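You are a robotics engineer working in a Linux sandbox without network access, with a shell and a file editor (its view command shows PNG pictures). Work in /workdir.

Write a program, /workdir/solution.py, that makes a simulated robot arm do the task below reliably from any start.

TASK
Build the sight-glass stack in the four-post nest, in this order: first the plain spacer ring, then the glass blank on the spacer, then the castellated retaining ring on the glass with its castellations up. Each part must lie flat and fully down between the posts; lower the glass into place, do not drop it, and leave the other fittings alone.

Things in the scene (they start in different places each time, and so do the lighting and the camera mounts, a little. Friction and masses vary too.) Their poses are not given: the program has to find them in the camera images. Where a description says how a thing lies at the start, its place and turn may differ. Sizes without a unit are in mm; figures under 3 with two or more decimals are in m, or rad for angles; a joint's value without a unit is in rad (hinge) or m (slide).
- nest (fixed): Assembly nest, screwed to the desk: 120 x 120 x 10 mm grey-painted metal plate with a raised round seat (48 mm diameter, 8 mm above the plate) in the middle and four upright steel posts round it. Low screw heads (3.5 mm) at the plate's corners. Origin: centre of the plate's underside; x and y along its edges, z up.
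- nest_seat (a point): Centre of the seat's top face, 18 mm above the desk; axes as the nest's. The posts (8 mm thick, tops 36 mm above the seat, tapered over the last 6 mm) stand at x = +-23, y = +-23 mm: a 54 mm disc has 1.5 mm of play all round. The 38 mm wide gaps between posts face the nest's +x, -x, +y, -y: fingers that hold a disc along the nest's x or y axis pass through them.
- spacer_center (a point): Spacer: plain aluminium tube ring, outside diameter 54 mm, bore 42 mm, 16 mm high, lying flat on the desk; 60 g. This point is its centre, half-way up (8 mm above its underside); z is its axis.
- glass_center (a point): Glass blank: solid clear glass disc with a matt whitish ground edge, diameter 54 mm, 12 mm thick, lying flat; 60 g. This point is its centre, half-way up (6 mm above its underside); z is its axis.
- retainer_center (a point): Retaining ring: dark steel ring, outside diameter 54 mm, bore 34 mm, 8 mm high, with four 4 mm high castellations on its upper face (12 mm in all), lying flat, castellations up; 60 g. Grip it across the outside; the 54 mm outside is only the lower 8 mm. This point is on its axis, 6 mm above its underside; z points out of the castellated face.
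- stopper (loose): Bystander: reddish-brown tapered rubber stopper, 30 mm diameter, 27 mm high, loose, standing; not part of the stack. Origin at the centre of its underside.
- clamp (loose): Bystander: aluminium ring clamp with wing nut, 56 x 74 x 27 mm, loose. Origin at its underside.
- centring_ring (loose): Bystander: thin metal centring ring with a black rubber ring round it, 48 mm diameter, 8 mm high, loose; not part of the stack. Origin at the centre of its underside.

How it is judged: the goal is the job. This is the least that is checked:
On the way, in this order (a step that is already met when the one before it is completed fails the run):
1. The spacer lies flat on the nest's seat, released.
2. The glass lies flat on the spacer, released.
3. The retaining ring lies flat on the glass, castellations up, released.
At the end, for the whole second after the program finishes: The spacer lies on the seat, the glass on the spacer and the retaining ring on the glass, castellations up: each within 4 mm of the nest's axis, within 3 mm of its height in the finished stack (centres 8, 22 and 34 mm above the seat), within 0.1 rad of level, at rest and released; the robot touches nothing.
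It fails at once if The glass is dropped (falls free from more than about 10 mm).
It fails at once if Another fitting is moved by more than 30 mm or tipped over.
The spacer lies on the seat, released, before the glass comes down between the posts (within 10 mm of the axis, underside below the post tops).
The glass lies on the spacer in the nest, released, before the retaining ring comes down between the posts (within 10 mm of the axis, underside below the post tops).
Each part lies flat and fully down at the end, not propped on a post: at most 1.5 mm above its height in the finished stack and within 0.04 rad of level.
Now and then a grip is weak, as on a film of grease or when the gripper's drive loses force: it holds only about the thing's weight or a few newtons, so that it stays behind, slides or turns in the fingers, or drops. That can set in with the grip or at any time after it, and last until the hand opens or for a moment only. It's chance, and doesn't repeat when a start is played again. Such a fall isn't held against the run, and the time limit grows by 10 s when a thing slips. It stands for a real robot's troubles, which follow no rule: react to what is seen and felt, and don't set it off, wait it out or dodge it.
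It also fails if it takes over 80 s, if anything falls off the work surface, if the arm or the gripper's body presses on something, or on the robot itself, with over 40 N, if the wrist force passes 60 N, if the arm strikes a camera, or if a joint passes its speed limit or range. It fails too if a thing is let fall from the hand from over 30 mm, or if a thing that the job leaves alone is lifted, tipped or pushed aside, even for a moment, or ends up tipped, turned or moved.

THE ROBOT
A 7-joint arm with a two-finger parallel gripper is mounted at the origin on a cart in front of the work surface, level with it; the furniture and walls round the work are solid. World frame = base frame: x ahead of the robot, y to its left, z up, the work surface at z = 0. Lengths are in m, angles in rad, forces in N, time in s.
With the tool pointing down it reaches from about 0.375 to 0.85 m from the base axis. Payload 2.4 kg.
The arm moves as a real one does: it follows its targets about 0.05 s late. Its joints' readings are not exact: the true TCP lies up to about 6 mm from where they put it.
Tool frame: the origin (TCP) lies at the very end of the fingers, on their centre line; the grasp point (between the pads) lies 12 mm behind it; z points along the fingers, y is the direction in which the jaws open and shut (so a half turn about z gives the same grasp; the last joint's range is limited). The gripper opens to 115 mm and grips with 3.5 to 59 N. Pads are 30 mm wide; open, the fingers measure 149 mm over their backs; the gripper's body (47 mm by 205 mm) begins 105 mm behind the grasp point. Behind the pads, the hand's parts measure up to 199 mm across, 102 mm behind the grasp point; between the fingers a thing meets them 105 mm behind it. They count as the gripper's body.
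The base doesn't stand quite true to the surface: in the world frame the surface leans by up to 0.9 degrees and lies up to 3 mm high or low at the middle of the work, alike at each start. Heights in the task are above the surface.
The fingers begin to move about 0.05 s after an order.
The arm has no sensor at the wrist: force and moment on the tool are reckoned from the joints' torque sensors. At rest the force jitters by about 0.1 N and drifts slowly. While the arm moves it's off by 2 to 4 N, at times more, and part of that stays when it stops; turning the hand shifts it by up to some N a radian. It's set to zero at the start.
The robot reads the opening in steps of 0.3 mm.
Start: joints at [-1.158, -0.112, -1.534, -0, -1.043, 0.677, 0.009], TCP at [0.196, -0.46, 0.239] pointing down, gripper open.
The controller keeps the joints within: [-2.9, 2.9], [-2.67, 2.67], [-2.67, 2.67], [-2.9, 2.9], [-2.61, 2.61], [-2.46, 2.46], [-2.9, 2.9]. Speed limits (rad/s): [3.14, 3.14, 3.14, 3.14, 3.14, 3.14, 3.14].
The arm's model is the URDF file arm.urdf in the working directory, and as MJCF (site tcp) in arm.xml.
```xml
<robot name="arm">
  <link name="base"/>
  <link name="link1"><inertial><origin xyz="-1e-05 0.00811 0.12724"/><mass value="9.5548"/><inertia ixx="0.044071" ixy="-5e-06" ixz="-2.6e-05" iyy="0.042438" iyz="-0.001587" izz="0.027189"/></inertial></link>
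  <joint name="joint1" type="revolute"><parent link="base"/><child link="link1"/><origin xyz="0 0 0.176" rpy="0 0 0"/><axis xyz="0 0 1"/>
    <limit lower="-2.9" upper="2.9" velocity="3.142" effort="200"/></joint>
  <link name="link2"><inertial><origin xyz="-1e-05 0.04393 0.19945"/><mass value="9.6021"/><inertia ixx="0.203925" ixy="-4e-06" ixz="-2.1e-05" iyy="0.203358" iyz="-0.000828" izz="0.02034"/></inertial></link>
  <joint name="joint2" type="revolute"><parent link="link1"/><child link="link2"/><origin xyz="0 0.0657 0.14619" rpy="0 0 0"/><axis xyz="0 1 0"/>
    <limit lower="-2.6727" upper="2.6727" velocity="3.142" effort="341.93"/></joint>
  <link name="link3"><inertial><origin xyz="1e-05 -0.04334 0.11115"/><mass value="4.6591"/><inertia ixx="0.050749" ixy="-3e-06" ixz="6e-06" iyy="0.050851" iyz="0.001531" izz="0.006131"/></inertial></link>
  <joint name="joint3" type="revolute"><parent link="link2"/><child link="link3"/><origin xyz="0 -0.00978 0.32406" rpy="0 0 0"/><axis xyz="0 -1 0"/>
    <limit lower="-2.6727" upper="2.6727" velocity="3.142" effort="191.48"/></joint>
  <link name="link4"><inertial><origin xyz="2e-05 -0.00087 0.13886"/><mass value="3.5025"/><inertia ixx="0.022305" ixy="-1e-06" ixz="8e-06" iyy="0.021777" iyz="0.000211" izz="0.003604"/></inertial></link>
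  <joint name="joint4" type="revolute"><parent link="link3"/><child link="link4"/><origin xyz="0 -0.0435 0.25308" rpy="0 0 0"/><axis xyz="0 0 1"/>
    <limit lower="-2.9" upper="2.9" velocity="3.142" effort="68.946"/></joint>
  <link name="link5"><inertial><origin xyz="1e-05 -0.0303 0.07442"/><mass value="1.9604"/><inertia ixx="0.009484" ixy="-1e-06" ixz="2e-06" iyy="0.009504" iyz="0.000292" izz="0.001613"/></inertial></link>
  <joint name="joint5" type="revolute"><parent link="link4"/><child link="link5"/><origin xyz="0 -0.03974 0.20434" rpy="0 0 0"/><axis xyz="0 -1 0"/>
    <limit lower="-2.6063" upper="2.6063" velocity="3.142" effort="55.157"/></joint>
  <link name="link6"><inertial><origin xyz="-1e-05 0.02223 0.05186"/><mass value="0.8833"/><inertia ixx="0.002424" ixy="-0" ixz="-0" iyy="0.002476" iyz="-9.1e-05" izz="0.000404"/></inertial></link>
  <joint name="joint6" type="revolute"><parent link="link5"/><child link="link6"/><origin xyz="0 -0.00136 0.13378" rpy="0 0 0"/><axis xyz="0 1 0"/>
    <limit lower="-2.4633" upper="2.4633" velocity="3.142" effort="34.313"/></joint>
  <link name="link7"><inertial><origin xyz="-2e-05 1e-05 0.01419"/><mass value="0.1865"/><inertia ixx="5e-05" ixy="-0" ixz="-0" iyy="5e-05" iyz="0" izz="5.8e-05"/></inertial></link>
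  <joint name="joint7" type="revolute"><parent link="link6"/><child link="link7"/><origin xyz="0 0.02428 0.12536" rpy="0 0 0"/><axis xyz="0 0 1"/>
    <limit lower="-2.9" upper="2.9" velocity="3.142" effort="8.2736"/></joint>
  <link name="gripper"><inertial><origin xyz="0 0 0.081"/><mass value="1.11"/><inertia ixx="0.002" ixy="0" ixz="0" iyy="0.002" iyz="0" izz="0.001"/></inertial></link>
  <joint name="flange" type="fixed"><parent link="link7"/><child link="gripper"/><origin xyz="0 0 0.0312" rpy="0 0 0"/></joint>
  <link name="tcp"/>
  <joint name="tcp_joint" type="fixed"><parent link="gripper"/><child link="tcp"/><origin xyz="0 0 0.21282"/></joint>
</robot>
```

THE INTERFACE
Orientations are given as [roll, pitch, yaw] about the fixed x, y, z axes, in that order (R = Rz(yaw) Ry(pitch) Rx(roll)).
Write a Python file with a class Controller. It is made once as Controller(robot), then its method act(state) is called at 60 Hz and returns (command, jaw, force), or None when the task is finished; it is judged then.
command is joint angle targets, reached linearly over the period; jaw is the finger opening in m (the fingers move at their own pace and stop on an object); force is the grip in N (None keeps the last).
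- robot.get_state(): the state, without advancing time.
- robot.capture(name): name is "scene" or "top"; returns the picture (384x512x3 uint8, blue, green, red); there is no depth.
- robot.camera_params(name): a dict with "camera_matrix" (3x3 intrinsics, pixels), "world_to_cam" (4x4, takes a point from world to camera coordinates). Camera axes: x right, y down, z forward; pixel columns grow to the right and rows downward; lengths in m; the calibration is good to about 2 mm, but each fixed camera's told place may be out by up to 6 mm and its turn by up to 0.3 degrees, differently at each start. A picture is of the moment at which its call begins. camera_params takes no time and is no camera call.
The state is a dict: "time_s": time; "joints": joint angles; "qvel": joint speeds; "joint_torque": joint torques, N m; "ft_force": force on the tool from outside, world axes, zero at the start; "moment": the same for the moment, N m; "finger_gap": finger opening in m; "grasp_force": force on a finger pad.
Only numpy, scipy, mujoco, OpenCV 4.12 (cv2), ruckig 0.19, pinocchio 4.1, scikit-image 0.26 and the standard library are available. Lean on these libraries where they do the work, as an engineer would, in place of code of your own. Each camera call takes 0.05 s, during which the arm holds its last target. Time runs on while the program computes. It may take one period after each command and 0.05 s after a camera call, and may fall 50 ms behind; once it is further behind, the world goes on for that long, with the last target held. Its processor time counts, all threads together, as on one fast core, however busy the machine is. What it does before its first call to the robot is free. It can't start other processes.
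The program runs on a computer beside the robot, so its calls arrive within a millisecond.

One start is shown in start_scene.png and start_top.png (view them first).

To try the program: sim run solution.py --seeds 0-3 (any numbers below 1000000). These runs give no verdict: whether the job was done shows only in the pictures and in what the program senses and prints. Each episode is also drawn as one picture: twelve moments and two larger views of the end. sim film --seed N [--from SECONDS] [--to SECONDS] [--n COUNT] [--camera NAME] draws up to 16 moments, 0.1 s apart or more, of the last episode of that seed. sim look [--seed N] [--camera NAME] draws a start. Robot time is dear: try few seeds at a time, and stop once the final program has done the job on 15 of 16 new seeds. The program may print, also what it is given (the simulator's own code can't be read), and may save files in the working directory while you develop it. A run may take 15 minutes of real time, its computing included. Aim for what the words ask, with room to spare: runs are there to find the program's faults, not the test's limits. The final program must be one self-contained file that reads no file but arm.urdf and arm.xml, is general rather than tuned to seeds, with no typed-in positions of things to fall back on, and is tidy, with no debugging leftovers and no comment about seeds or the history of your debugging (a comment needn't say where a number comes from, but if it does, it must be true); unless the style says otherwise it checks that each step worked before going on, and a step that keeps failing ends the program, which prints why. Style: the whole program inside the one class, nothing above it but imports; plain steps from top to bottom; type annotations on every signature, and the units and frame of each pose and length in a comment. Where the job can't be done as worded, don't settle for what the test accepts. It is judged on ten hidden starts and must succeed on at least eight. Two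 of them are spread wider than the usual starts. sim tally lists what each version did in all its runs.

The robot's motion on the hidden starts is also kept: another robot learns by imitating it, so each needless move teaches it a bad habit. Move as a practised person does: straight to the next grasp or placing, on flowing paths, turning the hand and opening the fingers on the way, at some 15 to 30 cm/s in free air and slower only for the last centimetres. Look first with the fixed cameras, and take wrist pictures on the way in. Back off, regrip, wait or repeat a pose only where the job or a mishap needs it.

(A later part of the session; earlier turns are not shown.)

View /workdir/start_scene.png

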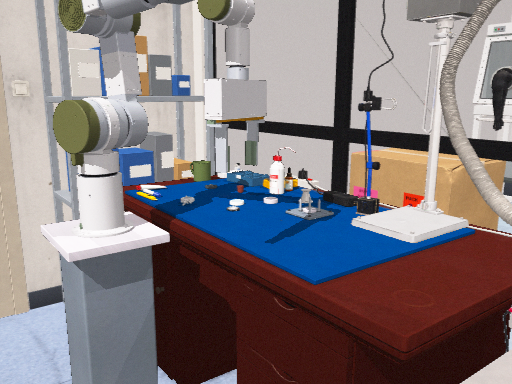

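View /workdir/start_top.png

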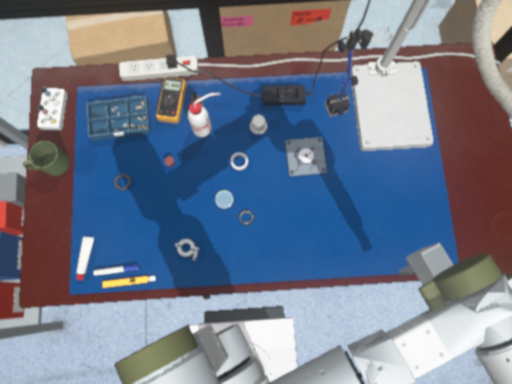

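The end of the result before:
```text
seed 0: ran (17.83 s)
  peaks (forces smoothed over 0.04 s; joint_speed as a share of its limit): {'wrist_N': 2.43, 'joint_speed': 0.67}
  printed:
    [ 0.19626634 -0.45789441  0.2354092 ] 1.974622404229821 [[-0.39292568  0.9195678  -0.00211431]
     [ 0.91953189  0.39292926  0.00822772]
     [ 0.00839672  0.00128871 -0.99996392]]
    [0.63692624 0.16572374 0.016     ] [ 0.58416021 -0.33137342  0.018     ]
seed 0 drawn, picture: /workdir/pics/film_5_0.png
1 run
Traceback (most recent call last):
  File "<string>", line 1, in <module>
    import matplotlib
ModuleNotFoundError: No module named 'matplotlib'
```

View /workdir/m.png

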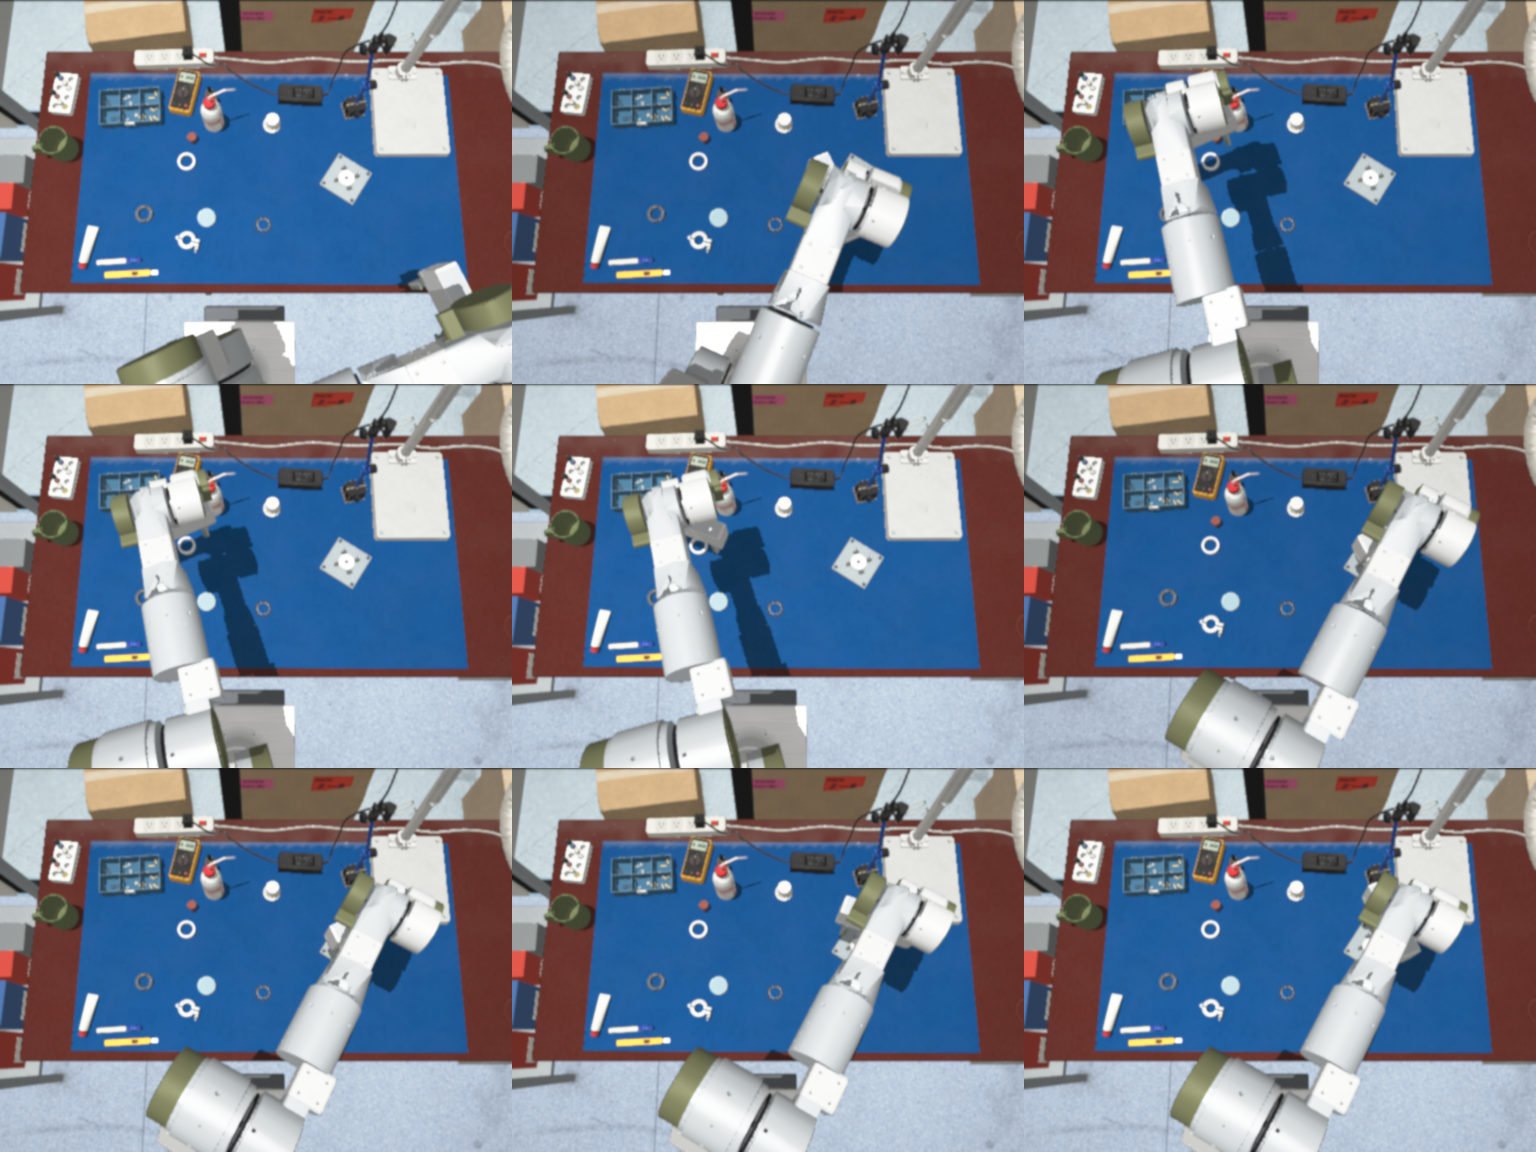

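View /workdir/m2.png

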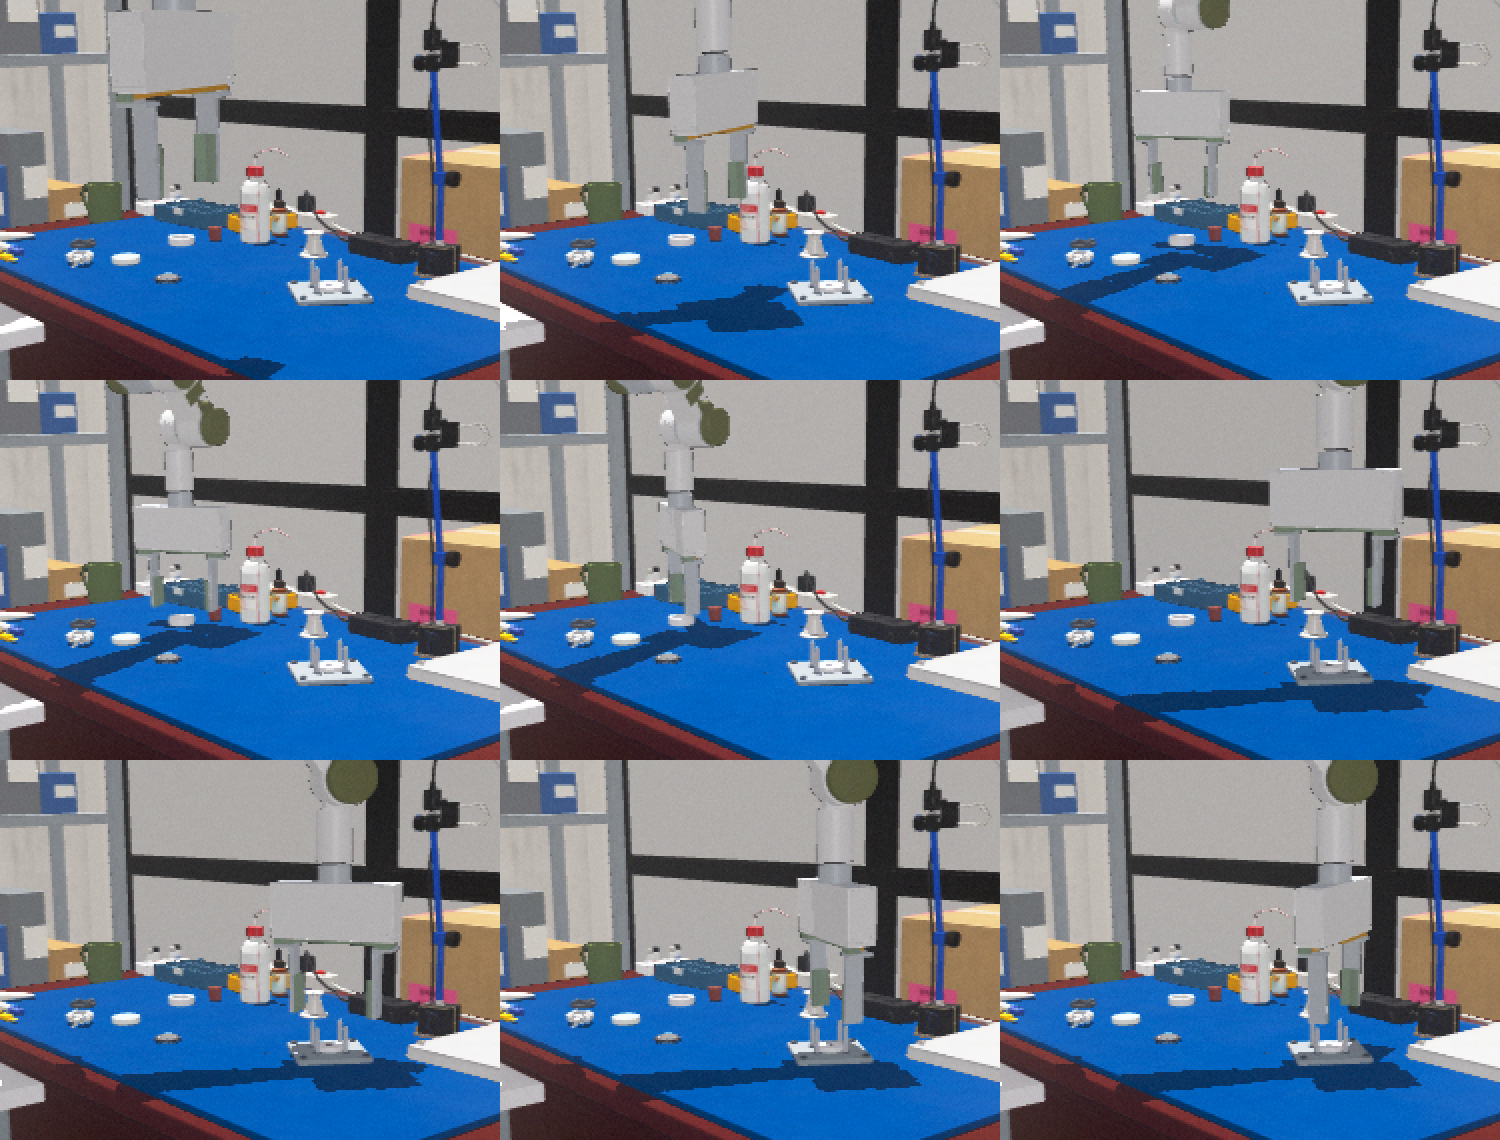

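```bash
cd /workdir; cat > dev/plot.py <<'E'
import cv2,numpy as np
def plot(t,series,fn='m.png',W=1500,H=220):
    out=[]
    for name,Y in series.items():
        Y=np.array(Y,float).reshape(len(t),-1); im=np.full((H,W,3),255,np.uint8)
        lo,hi=Y.min(),Y.max()+1e-9
        X=lambda a:60+(a-t[0])/(t[-1]-t[0])*(W-70); V=lambda a:H-15-(a-lo)/(hi-lo)*(H-30)
        for v in np.linspace(lo,hi,5): cv2.line(im,(60,int(V(v))),(W,int(V(v))),(225,)*3); cv2.putText(im,f'{v:.3g}',(0,int(V(v))+4),0,.42,(0,0,0))
        st=1 if t[-1]-t[0]>6 else .25
        for s in np.arange(np.ceil(t[0]),t[-1],st): cv2.line(im,(int(X(s)),0),(int(X(s)),H),(225,)*3); cv2.putText(im,f'{s:g}',(int(X(s)),H-2),0,.4,(0,0,0))
        for k in range(Y.shape[1]): cv2.polylines(im,[np.c_[X(t),V(Y[:,k])].astype(np.int32)],False,[(0,0,255),(0,160,0),(255,0,0),(0,0,0),(200,0,200),(0,180,220),(200,200,0)][k],1,cv2.LINE_AA)
        cv2.putText(im,name,(70,14),0,.5,(0,0,0)); out.append(im)
    cv2.imwrite(fn,np.vstack(out))
E
python -c "
import sys; sys.path.insert(0,'dev')
from plot import *
import pickle,glob
d=pickle.load(open(sorted(glob.glob('data/e1_*'))[-1],'rb')); L=d['log']
g=lambda k:np.array([l[k] for l in L]); t=g('time_s')
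plot(t,dict(p=g('pm'),err=np.clip((g('pm')-g('pc'))*1e3,-3,3),qerr=np.clip(g('joints')-g('qc'),-.003,.003),F=g('ft_force'),M=g('moment'),q=g('joints')))
"
```

View /workdir/m.png

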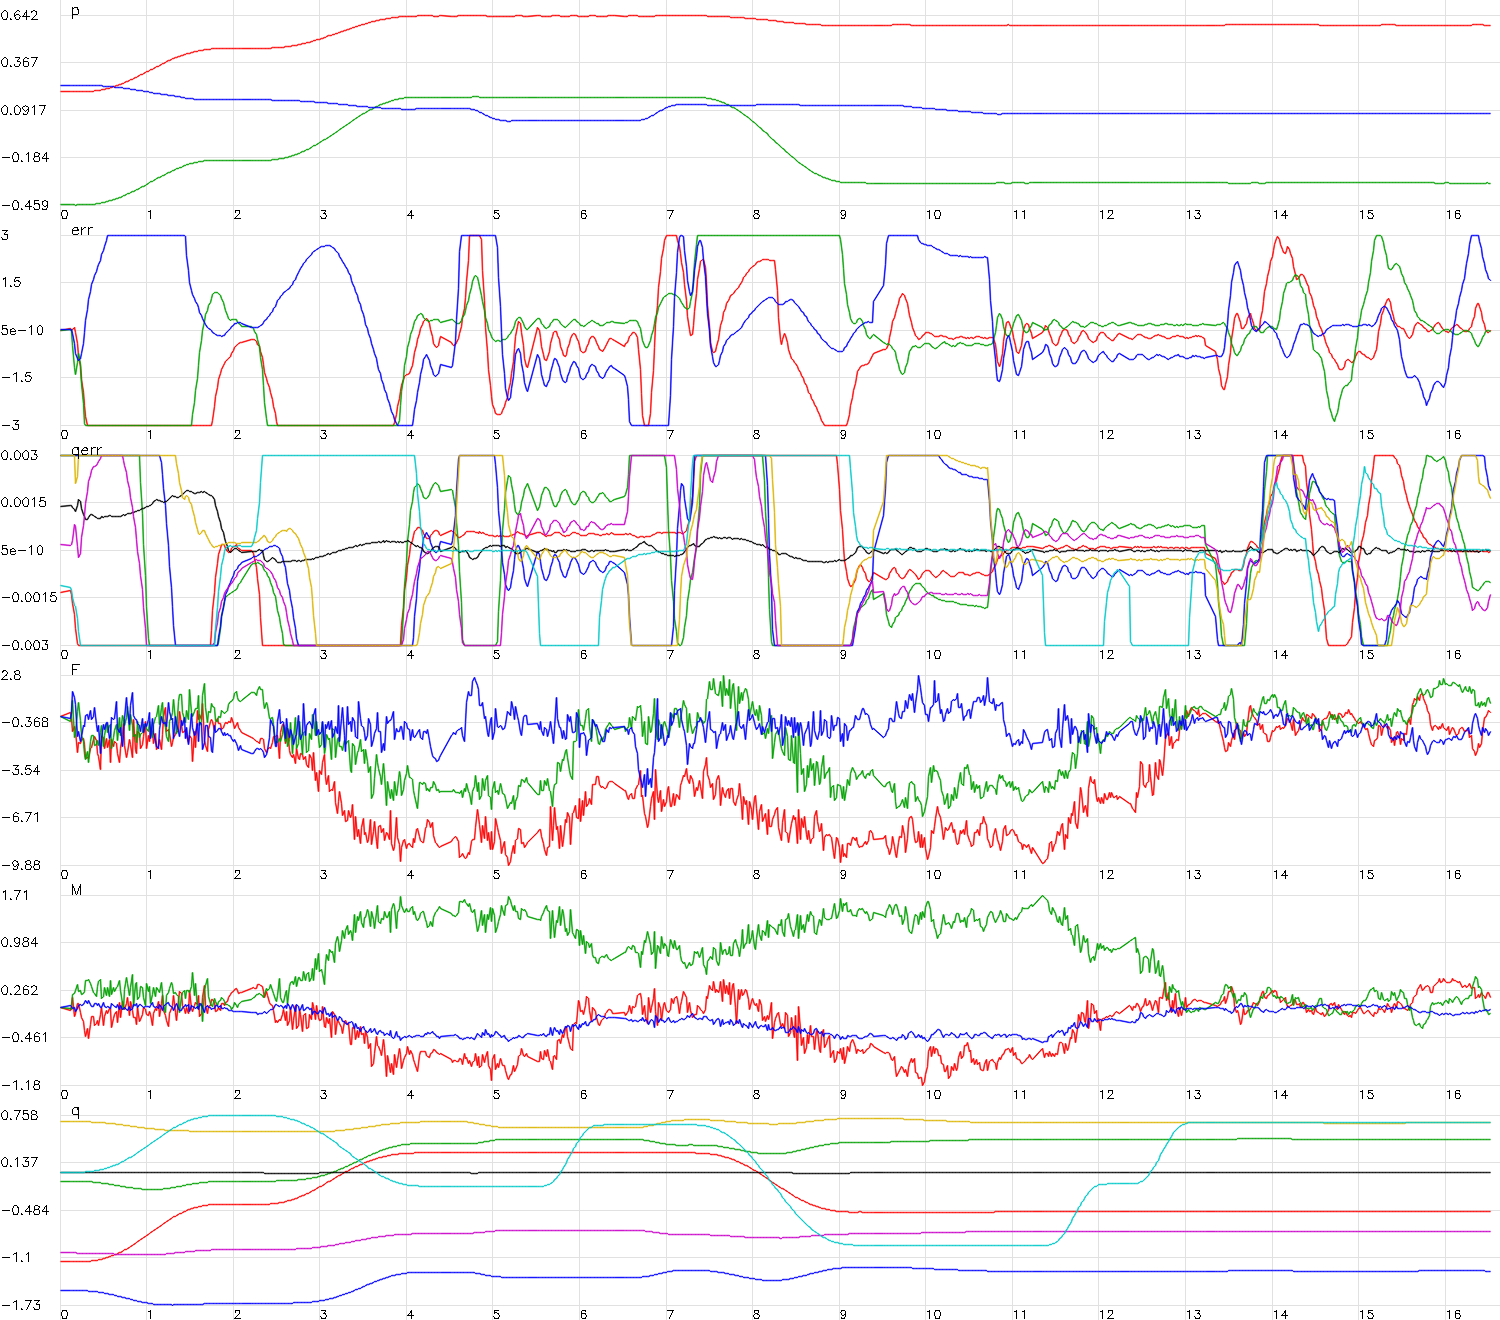

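```bash
cd /workdir; python -c "
import sys; sys.path.insert(0,'dev')
from plot import *
import pickle,glob
np.set_printoptions(precision=4,suppress=True)
d=pickle.load(open(sorted(glob.glob('data/e1_*'))[-1],'rb')); L=d['log']
g=lambda k:np.array([l[k] for l in L]); t=g('time_s')
F=g('ft_force');M=g('moment')
for a,b in((0,17),(9.4,11.2),(13.2,17)):
  k=(t>a)&(t<b)
  A=np.c_[F[k],np.ones(k.sum())]; c=np.linalg.lstsq(A,M[k],rcond=None)[0]; print(c.T,(M[k]-A@c).std(0),F[k].std(0))
k=t>9
R=M-np.cross([0,0,-.16],F);R2=M-np.cross([0,0,-.2128],F)
T=g('joint_torque')
plot(t[k],dict(F=F[k],R=R[k],R2=R2[k],T=(T-T[k].mean(0))[k][:,:3],T2=(T-T[k].mean(0))[k][:,3:]))
print(t[:12],g('joints')[:12])
"
python -c "
import cv2,numpy as np,pickle,glob
d=pickle.load(open(sorted(glob.glob('data/e1_*'))[-1],'rb'))
P=d['pics']
a=[cv2.resize(P[i]['scene'][110:235,270:370],None,fx=5,fy=5,interpolation=0) for i in (6,7,8)]
b=[cv2.resize(P[0]['scene'][60:185,185:285],None,fx=5,fy=5,interpolation=0),cv2.resize(P[0]['top'][240:365,380:480],None,fx=5,fy=5,interpolation=0),cv2.resize(P[3]['top'][90:215,130:230],None,fx=5,fy=5,interpolation=0)]
cv2.imwrite('m2.png',np.vstack([np.hstack(a),np.hstack(b)]))"
```

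View /workdir/m.png

View /workdir/m2.png

```text
[[-0.0004  0.1639 -0.0299 -0.0095]
 [-0.1741 -0.0011  0.0146 -0.0157]
 [ 0.0505  0.0048 -0.0027  0.0281]] [0.0409 0.0344 0.0562] [3.2366 2.3482 0.976 ]
[[ 0.0035  0.164  -0.054   0.0102]
 [-0.1584  0.0005 -0.0139  0.1108]
 [ 0.0438  0.0106  0.0027 -0.0366]] [0.0252 0.0195 0.0106] [0.7028 0.7538 1.0629]
[[ 0.003   0.1706 -0.0081  0.0051]
 [-0.1666 -0.0002  0.046   0.017 ]
 [ 0.005  -0.0459  0.0006 -0.001 ]] [0.0188 0.0174 0.0102] [0.7857 0.9531 0.658 ]
[0.     0.1167 0.1333 0.15   0.1667 0.1833 0.2    0.2167 0.2333 0.25
 0.2667 0.2833] [[-1.1584 -0.1063 -1.5337  0.0014 -1.0457  0.6769  0.0088]
 [-1.1583 -0.1063 -1.5337  0.0014 -1.0457  0.6769  0.0088]
 [-1.1583 -0.1063 -1.5337  0.0014 -1.0457  0.6768  0.0088]
 [-1.1584 -0.1068 -1.5344  0.0014 -1.0456  0.6752  0.0088]
 [-1.1584 -0.1078 -1.5361  0.0013 -1.0452  0.6725  0.0088]
 [-1.1584 -0.1088 -1.5377  0.0012 -1.0453  0.6707  0.0092]
 [-1.1583 -0.1092 -1.5384  0.0014 -1.046   0.6707  0.0094]
 [-1.1582 -0.1094 -1.5388  0.0016 -1.0466  0.6711  0.0098]
 [-1.1581 -0.1098 -1.5393  0.0015 -1.0466  0.6708  0.0103]
 [-1.1579 -0.1102 -1.5397  0.0013 -1.0463  0.6703  0.0109]
 [-1.1576 -0.1107 -1.54    0.0011 -1.0462  0.67    0.0117]
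 [-1.157  -0.1115 -1.5404  0.001  -1.0462  0.6695  0.0126]]
```

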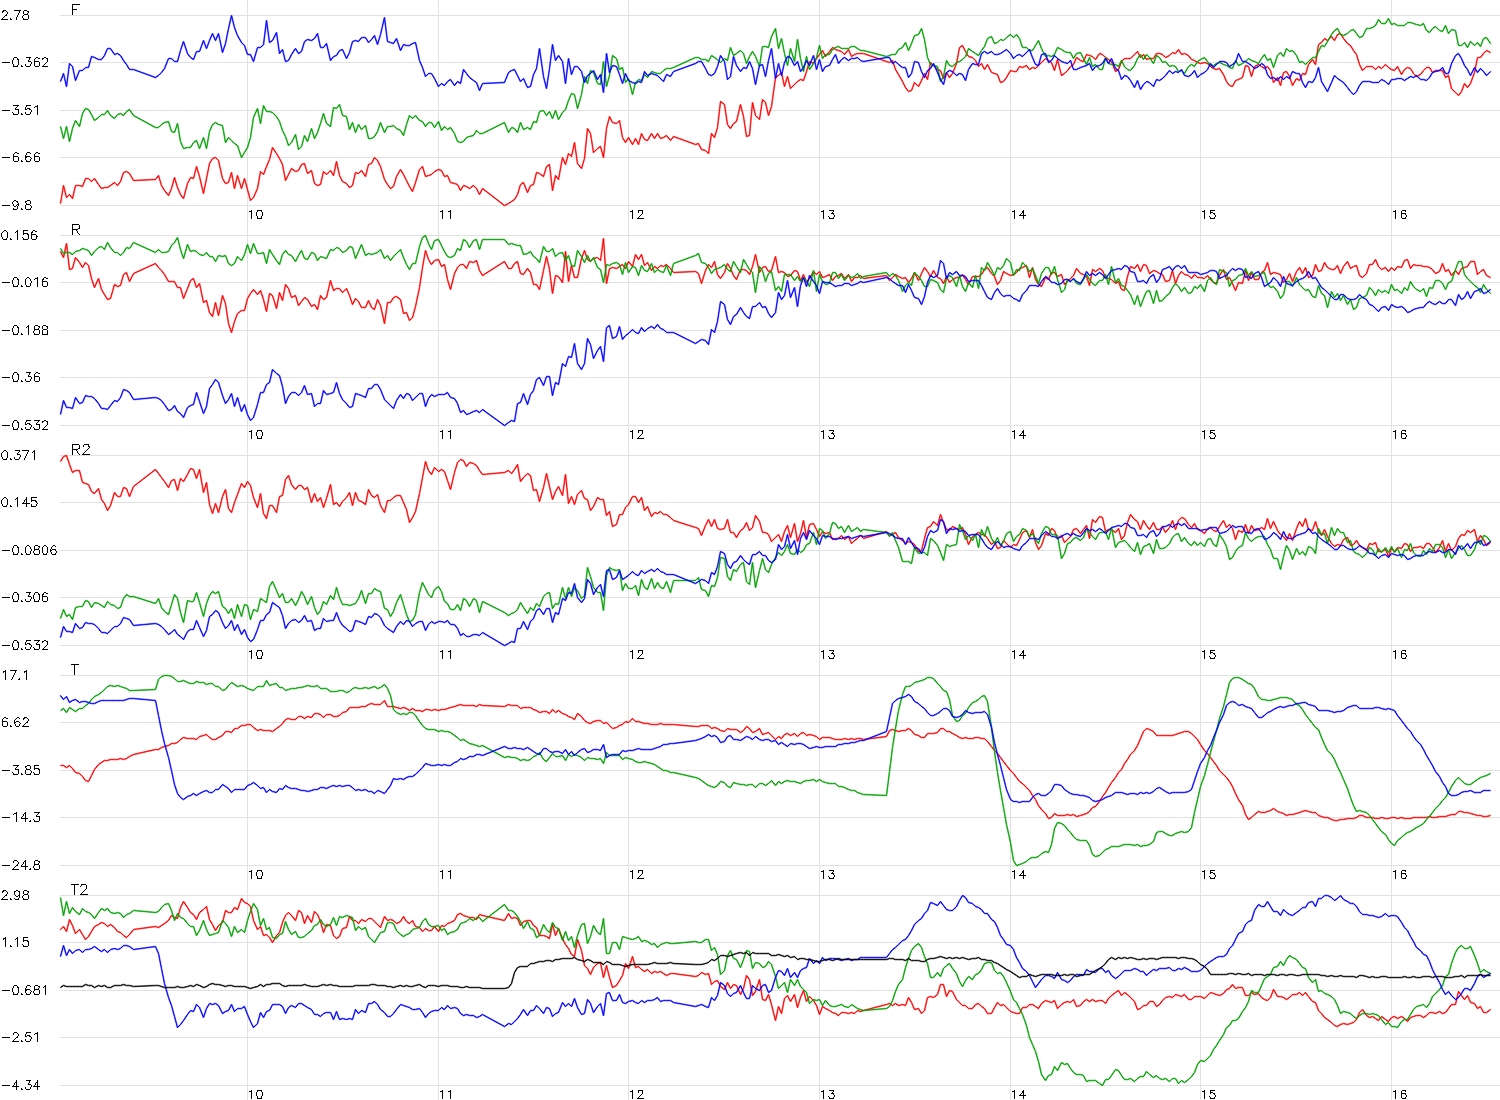

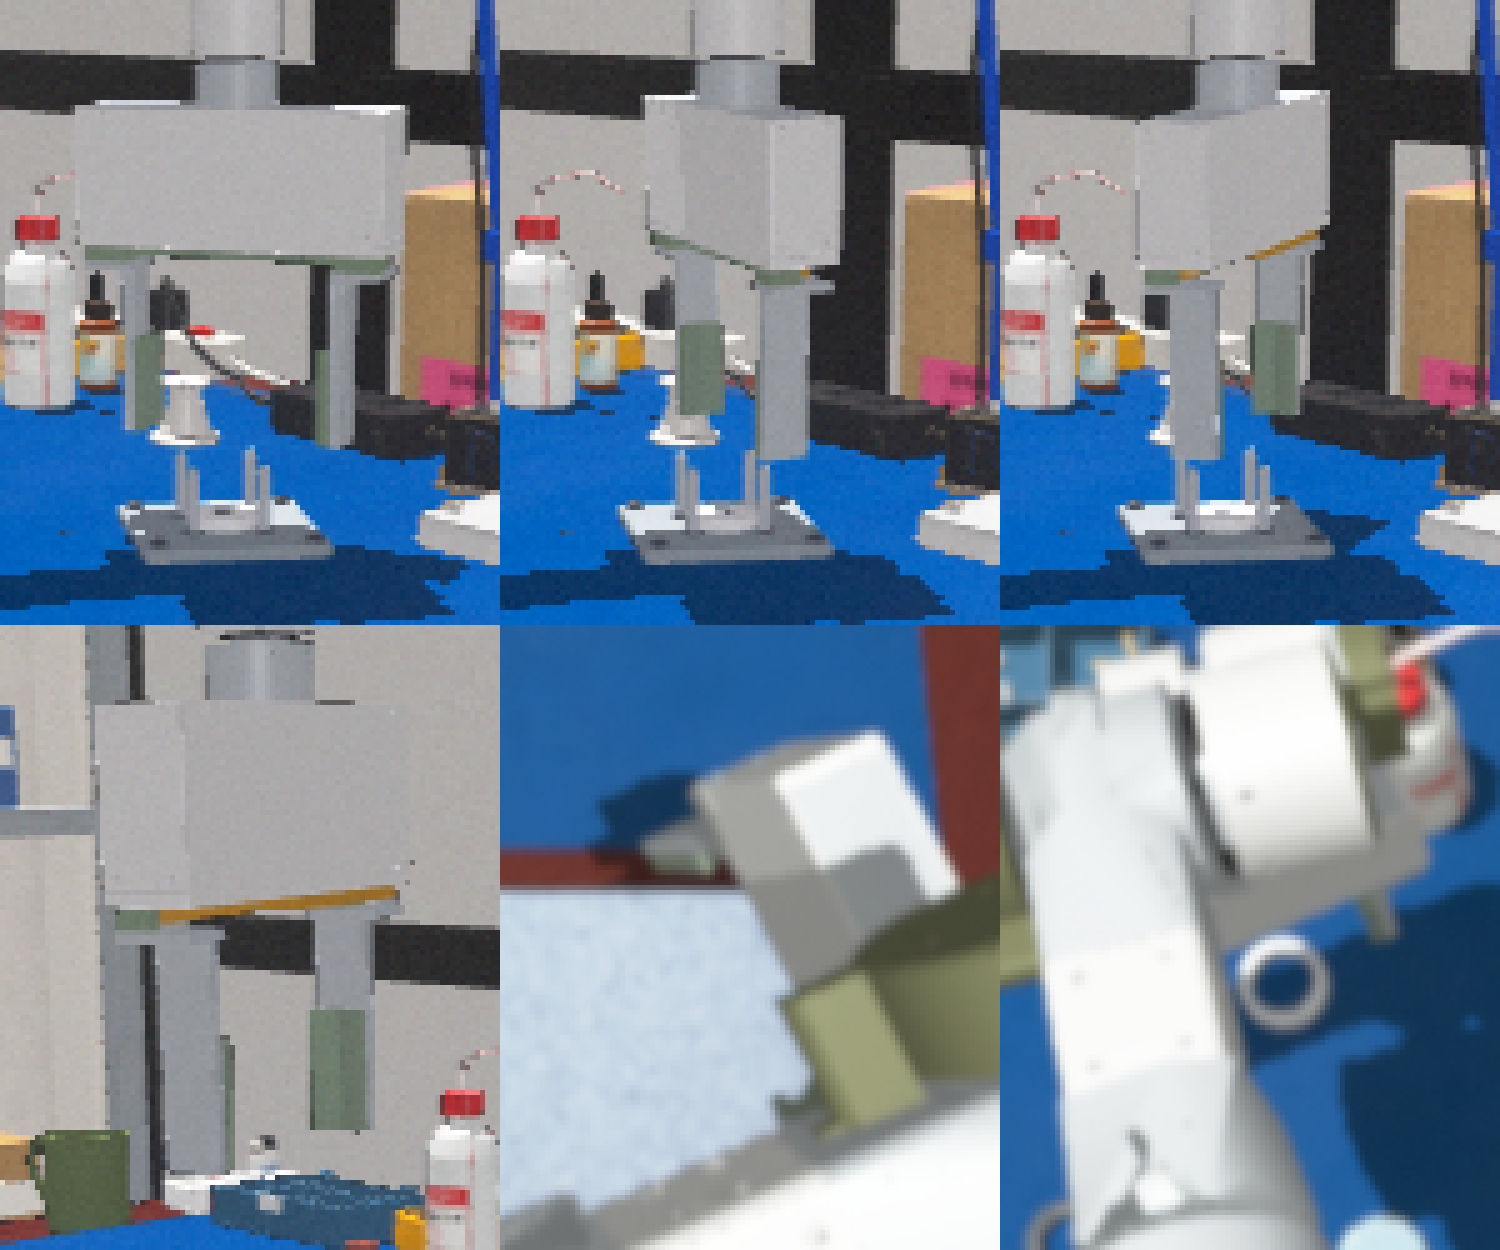

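```bash
cd /workdir; cat >> dev/base.py <<'E'
    def touch(self,zmin,v=0.02,F=8):
        h=[]
        while self.p[2]>zmin:
            self.p=self.p-[0,0,v/60]; yield
            h.append(np.r_[self.s['ft_force'],self.s['moment']])
            if len(h)>15 and h[-1][2]-np.mean(h[5:15],0)[2]>F: break
        print('touch',self.tag,self.p.round(4),self.fk(self.s['joints'])[0].round(4))
E
cat dev/base.py > dev/e2.py; cat >> dev/e2.py <<'E'
class Controller(Base):
    name='e2'
    def run(self):
        self.snap()
        sp=self.px(186.5,161,0.012); ne=self.px(346.5,177,0.018); print(sp,ne)
        a=self.px(340,153,.01); b=self.px(372,172,.01); ny=np.arctan2(b[1]-a[1],b[0]-a[0]); print(ny)
        yy=(ny-3.6+np.pi/4)%(np.pi/2)+3.6-np.pi/4; print(yy)
        self.jaw=0.0
        for xy in ([0.42,-0.4],[0.42,-0.12],[0.62,-0.08]):
            yield from self.move([*xy,0.1],yy,1.6); yield from self.move([*xy,0.015],yy,.8); self.tag='table'
            yield from self.touch(-0.015); yield from self.wait(.3); self.snap();  self.tag=''
            yield from self.move([*xy,0.08],yy,.6)
        self.jaw=0.085
        yield from self.move([sp[0],sp[1],0.08],yy,1.5)
        yield from self.move([sp[0],sp[1],0.012],yy,.8); self.tag='table'
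        yield from self.touch(-0.015); self.tag=''
        yield from self.move(self.p+[0,0,.003],yy,.3); yield from self.wait(.3); self.snap()
        self.tag='close'; self.jaw=0.03; self.force=40
        yield from self.wait(1.); self.snap(); self.tag=''; z=self.p[2]
        yield from self.move([sp[0],sp[1],0.09],yy,.7)
        yield from self.move([ne[0],ne[1],0.09],yy,2)
        yield from self.move([ne[0],ne[1],0.068],yy,.5); yield from self.wait(.2); self.snap()
        u=np.array([np.sin(yy),-np.cos(yy),0]); v=np.array([np.cos(yy),np.sin(yy),0])
        for o in (u*.011,-u*.011,v*.011,u*0):
            yield from self.move(np.r_[ne[:2],.068]+o,yy,.4); self.tag='post'
            yield from self.touch(0.04,F=10); yield from self.wait(.3); self.snap(); self.tag=''
            yield from self.move([*self.p[:2],.068],yy,.4)
E
sim run dev/e2.py --seeds 0;python -c "
import sys; sys.path.insert(0,'dev')
from plot import *
import pickle,glob
np.set_printoptions(precision=4,suppress=True)
d=pickle.load(open(sorted(glob.glob('data/e2_*'))[-1],'rb')); L=d['log']
g=lambda k:np.array([l[k] for l in L]); t=g('time_s')
F=g('ft_force');M=g('moment')
k=np.where(g('tag')=='close')[0][:36]
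print(np.c_[t,g('finger_gap'),g('grasp_force'),F][k])
k=t>t[g('tag')=='post'][0]-.5
R2=M-np.cross([0,0,-.2128],F)
plot(t[k],dict(p=(g('pm')-g('pm')[k][-1])[k]*1e3,e=(g('pm')-g('pc'))[k]*1e3,F=F[k],R2=R2[k],gap=g('finger_gap')[k]*1e3,gf=g('grasp_force')[k]))
k=t<16
plot(t[k],dict(z=np.c_[g('pm')[k,2],g('pc')[k,2]].clip(-1,.02)*1e3,F=F[k],R2=R2[k],gap=g('finger_gap')[k]*1e3),'m2.png')
"
```

View /workdir/m.png

View /workdir/m2.png

```text
seed 0: ran (31.22 s)
  peaks (forces smoothed over 0.04 s; joint_speed as a share of its limit): {'wrist_N': 14.18, 'joint_speed': 0.66}
  printed:
    [ 0.19626634 -0.45789441  0.2354092 ] 1.974622404229821 [[-0.39292568  0.9195678  -0.00211431]
     [ 0.91953189  0.39292926  0.00822772]
     [ 0.00839672  0.00128871 -0.99996392]]
    [0.63807044 0.16632379 0.012     ] [ 0.58416021 -0.33137342  0.018     ]
    -2.137203360677539
    4.145981946502048
    touch table [ 4.2e-01 -4.0e-01  3.0e-04] [ 0.4204 -0.4006  0.0026]
    touch table [ 0.42   -0.12   -0.0007] [ 4.201e-01 -1.199e-01  3.000e-04]
    touch table [ 0.62   -0.08   -0.0027] [ 0.62   -0.0801 -0.0016]
    touch table [ 0.6381  0.1663 -0.0043] [ 0.6381  0.1664 -0.0035]
    touch post [ 0.5749 -0.3255  0.0397] [ 0.5755 -0.325   0.0406]
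    touch post [ 0.5934 -0.3373  0.0503] [ 0.5936 -0.3376  0.0533]
    touch post [ 0.5783 -0.3407  0.0513] [ 0.578  -0.341   0.0541]
    touch post [ 0.5842 -0.3314  0.0507] [ 0.5856 -0.3314  0.0536]
seed 0 drawn, picture: /workdir/pics/film_6_0.png
1 run
[[ 16.4167   0.0849   3.0885  -8.6188  -7.4672   6.2097]
 [ 16.5333   0.0849   3.0946  -8.6214  -7.312    6.2736]
 [ 16.55     0.0849   3.0847  -8.5271  -7.0601   6.2291]
 [ 16.5667   0.0849   3.0851  -8.3485  -7.1149   6.2028]
 [ 16.5833   0.0847   2.4555  -9.1202  -6.7227   5.2074]
 [ 16.6      0.0836   3.1351  -9.806   -5.0955   6.6438]
 [ 16.6167   0.0822   4.0732 -11.4466  -4.7353   7.8827]
 [ 16.6333   0.0808   3.8135 -13.0339  -2.4467   7.0018]
 [ 16.65     0.0792   4.6593 -13.1849  -2.1704   8.418 ]
 [ 16.6667   0.0773   4.602  -14.1467  -2.369    8.1893]
 [ 16.6833   0.0756   4.6196 -14.3414  -3.3024   8.2648]
 [ 16.7      0.0737   4.3267 -14.3954  -3.51     7.8046]
 [ 16.7167   0.0715   4.3225 -13.9429  -3.5381   7.0972]
 [ 16.7333   0.0696   4.1393 -13.2022  -3.7619   7.9136]
 [ 16.75     0.0677   3.9567 -13.0515  -3.8141   6.8052]
 [ 16.7667   0.0655   3.6661 -12.1904  -4.6974   5.5611]
 [ 16.7833   0.0636   3.4653 -11.6514  -5.2899   4.8546]
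 [ 16.8      0.0614   3.6895 -11.3971  -5.3149   5.3214]
 [ 16.8167   0.0595   3.6681 -11.9506  -5.1942   5.1358]
 [ 16.8333   0.0573   4.0641 -12.1488  -4.7098   6.8346]
 [ 16.85     0.0553   4.111  -13.2172  -4.0979   7.8787]
 [ 16.8667   0.0532   4.3664 -12.9395  -4.6279   8.3167]
 [ 16.8833   0.0529  40.3778 -12.4152  -5.5852   7.976 ]
 [ 16.9      0.0529  40.2654 -12.3566  -5.6446   8.1742]
 [ 16.9167   0.0529  40.4679 -12.7218  -5.0429   8.6594]
 [ 16.9333   0.0529  40.4936 -12.8137  -5.1436   7.889 ]
 [ 16.95     0.0529  40.7618 -12.8294  -5.7229   6.9521]
 [ 16.9667   0.0529  40.7264 -12.8489  -5.9688   6.6645]
 [ 16.9833   0.0529  40.7008 -11.9311  -5.9561   6.8737]
 [ 17.       0.0529  41.3084 -12.1437  -6.203    7.1296]
 [ 17.0167   0.0529  41.4577 -12.0597  -6.2666   7.28  ]
 [ 17.0333   0.0529  41.143  -12.0048  -6.5117   6.9731]
 [ 17.05     0.0529  41.5389 -11.8004  -6.6855   7.287 ]
 [ 17.0667   0.0529  41.6786 -11.7714  -6.6798   7.4571]
 [ 17.0833   0.0529  41.3077 -11.9397  -6.2761   7.5556]
 [ 17.1      0.0529  41.3677 -11.8046  -5.9172   7.4207]]
```

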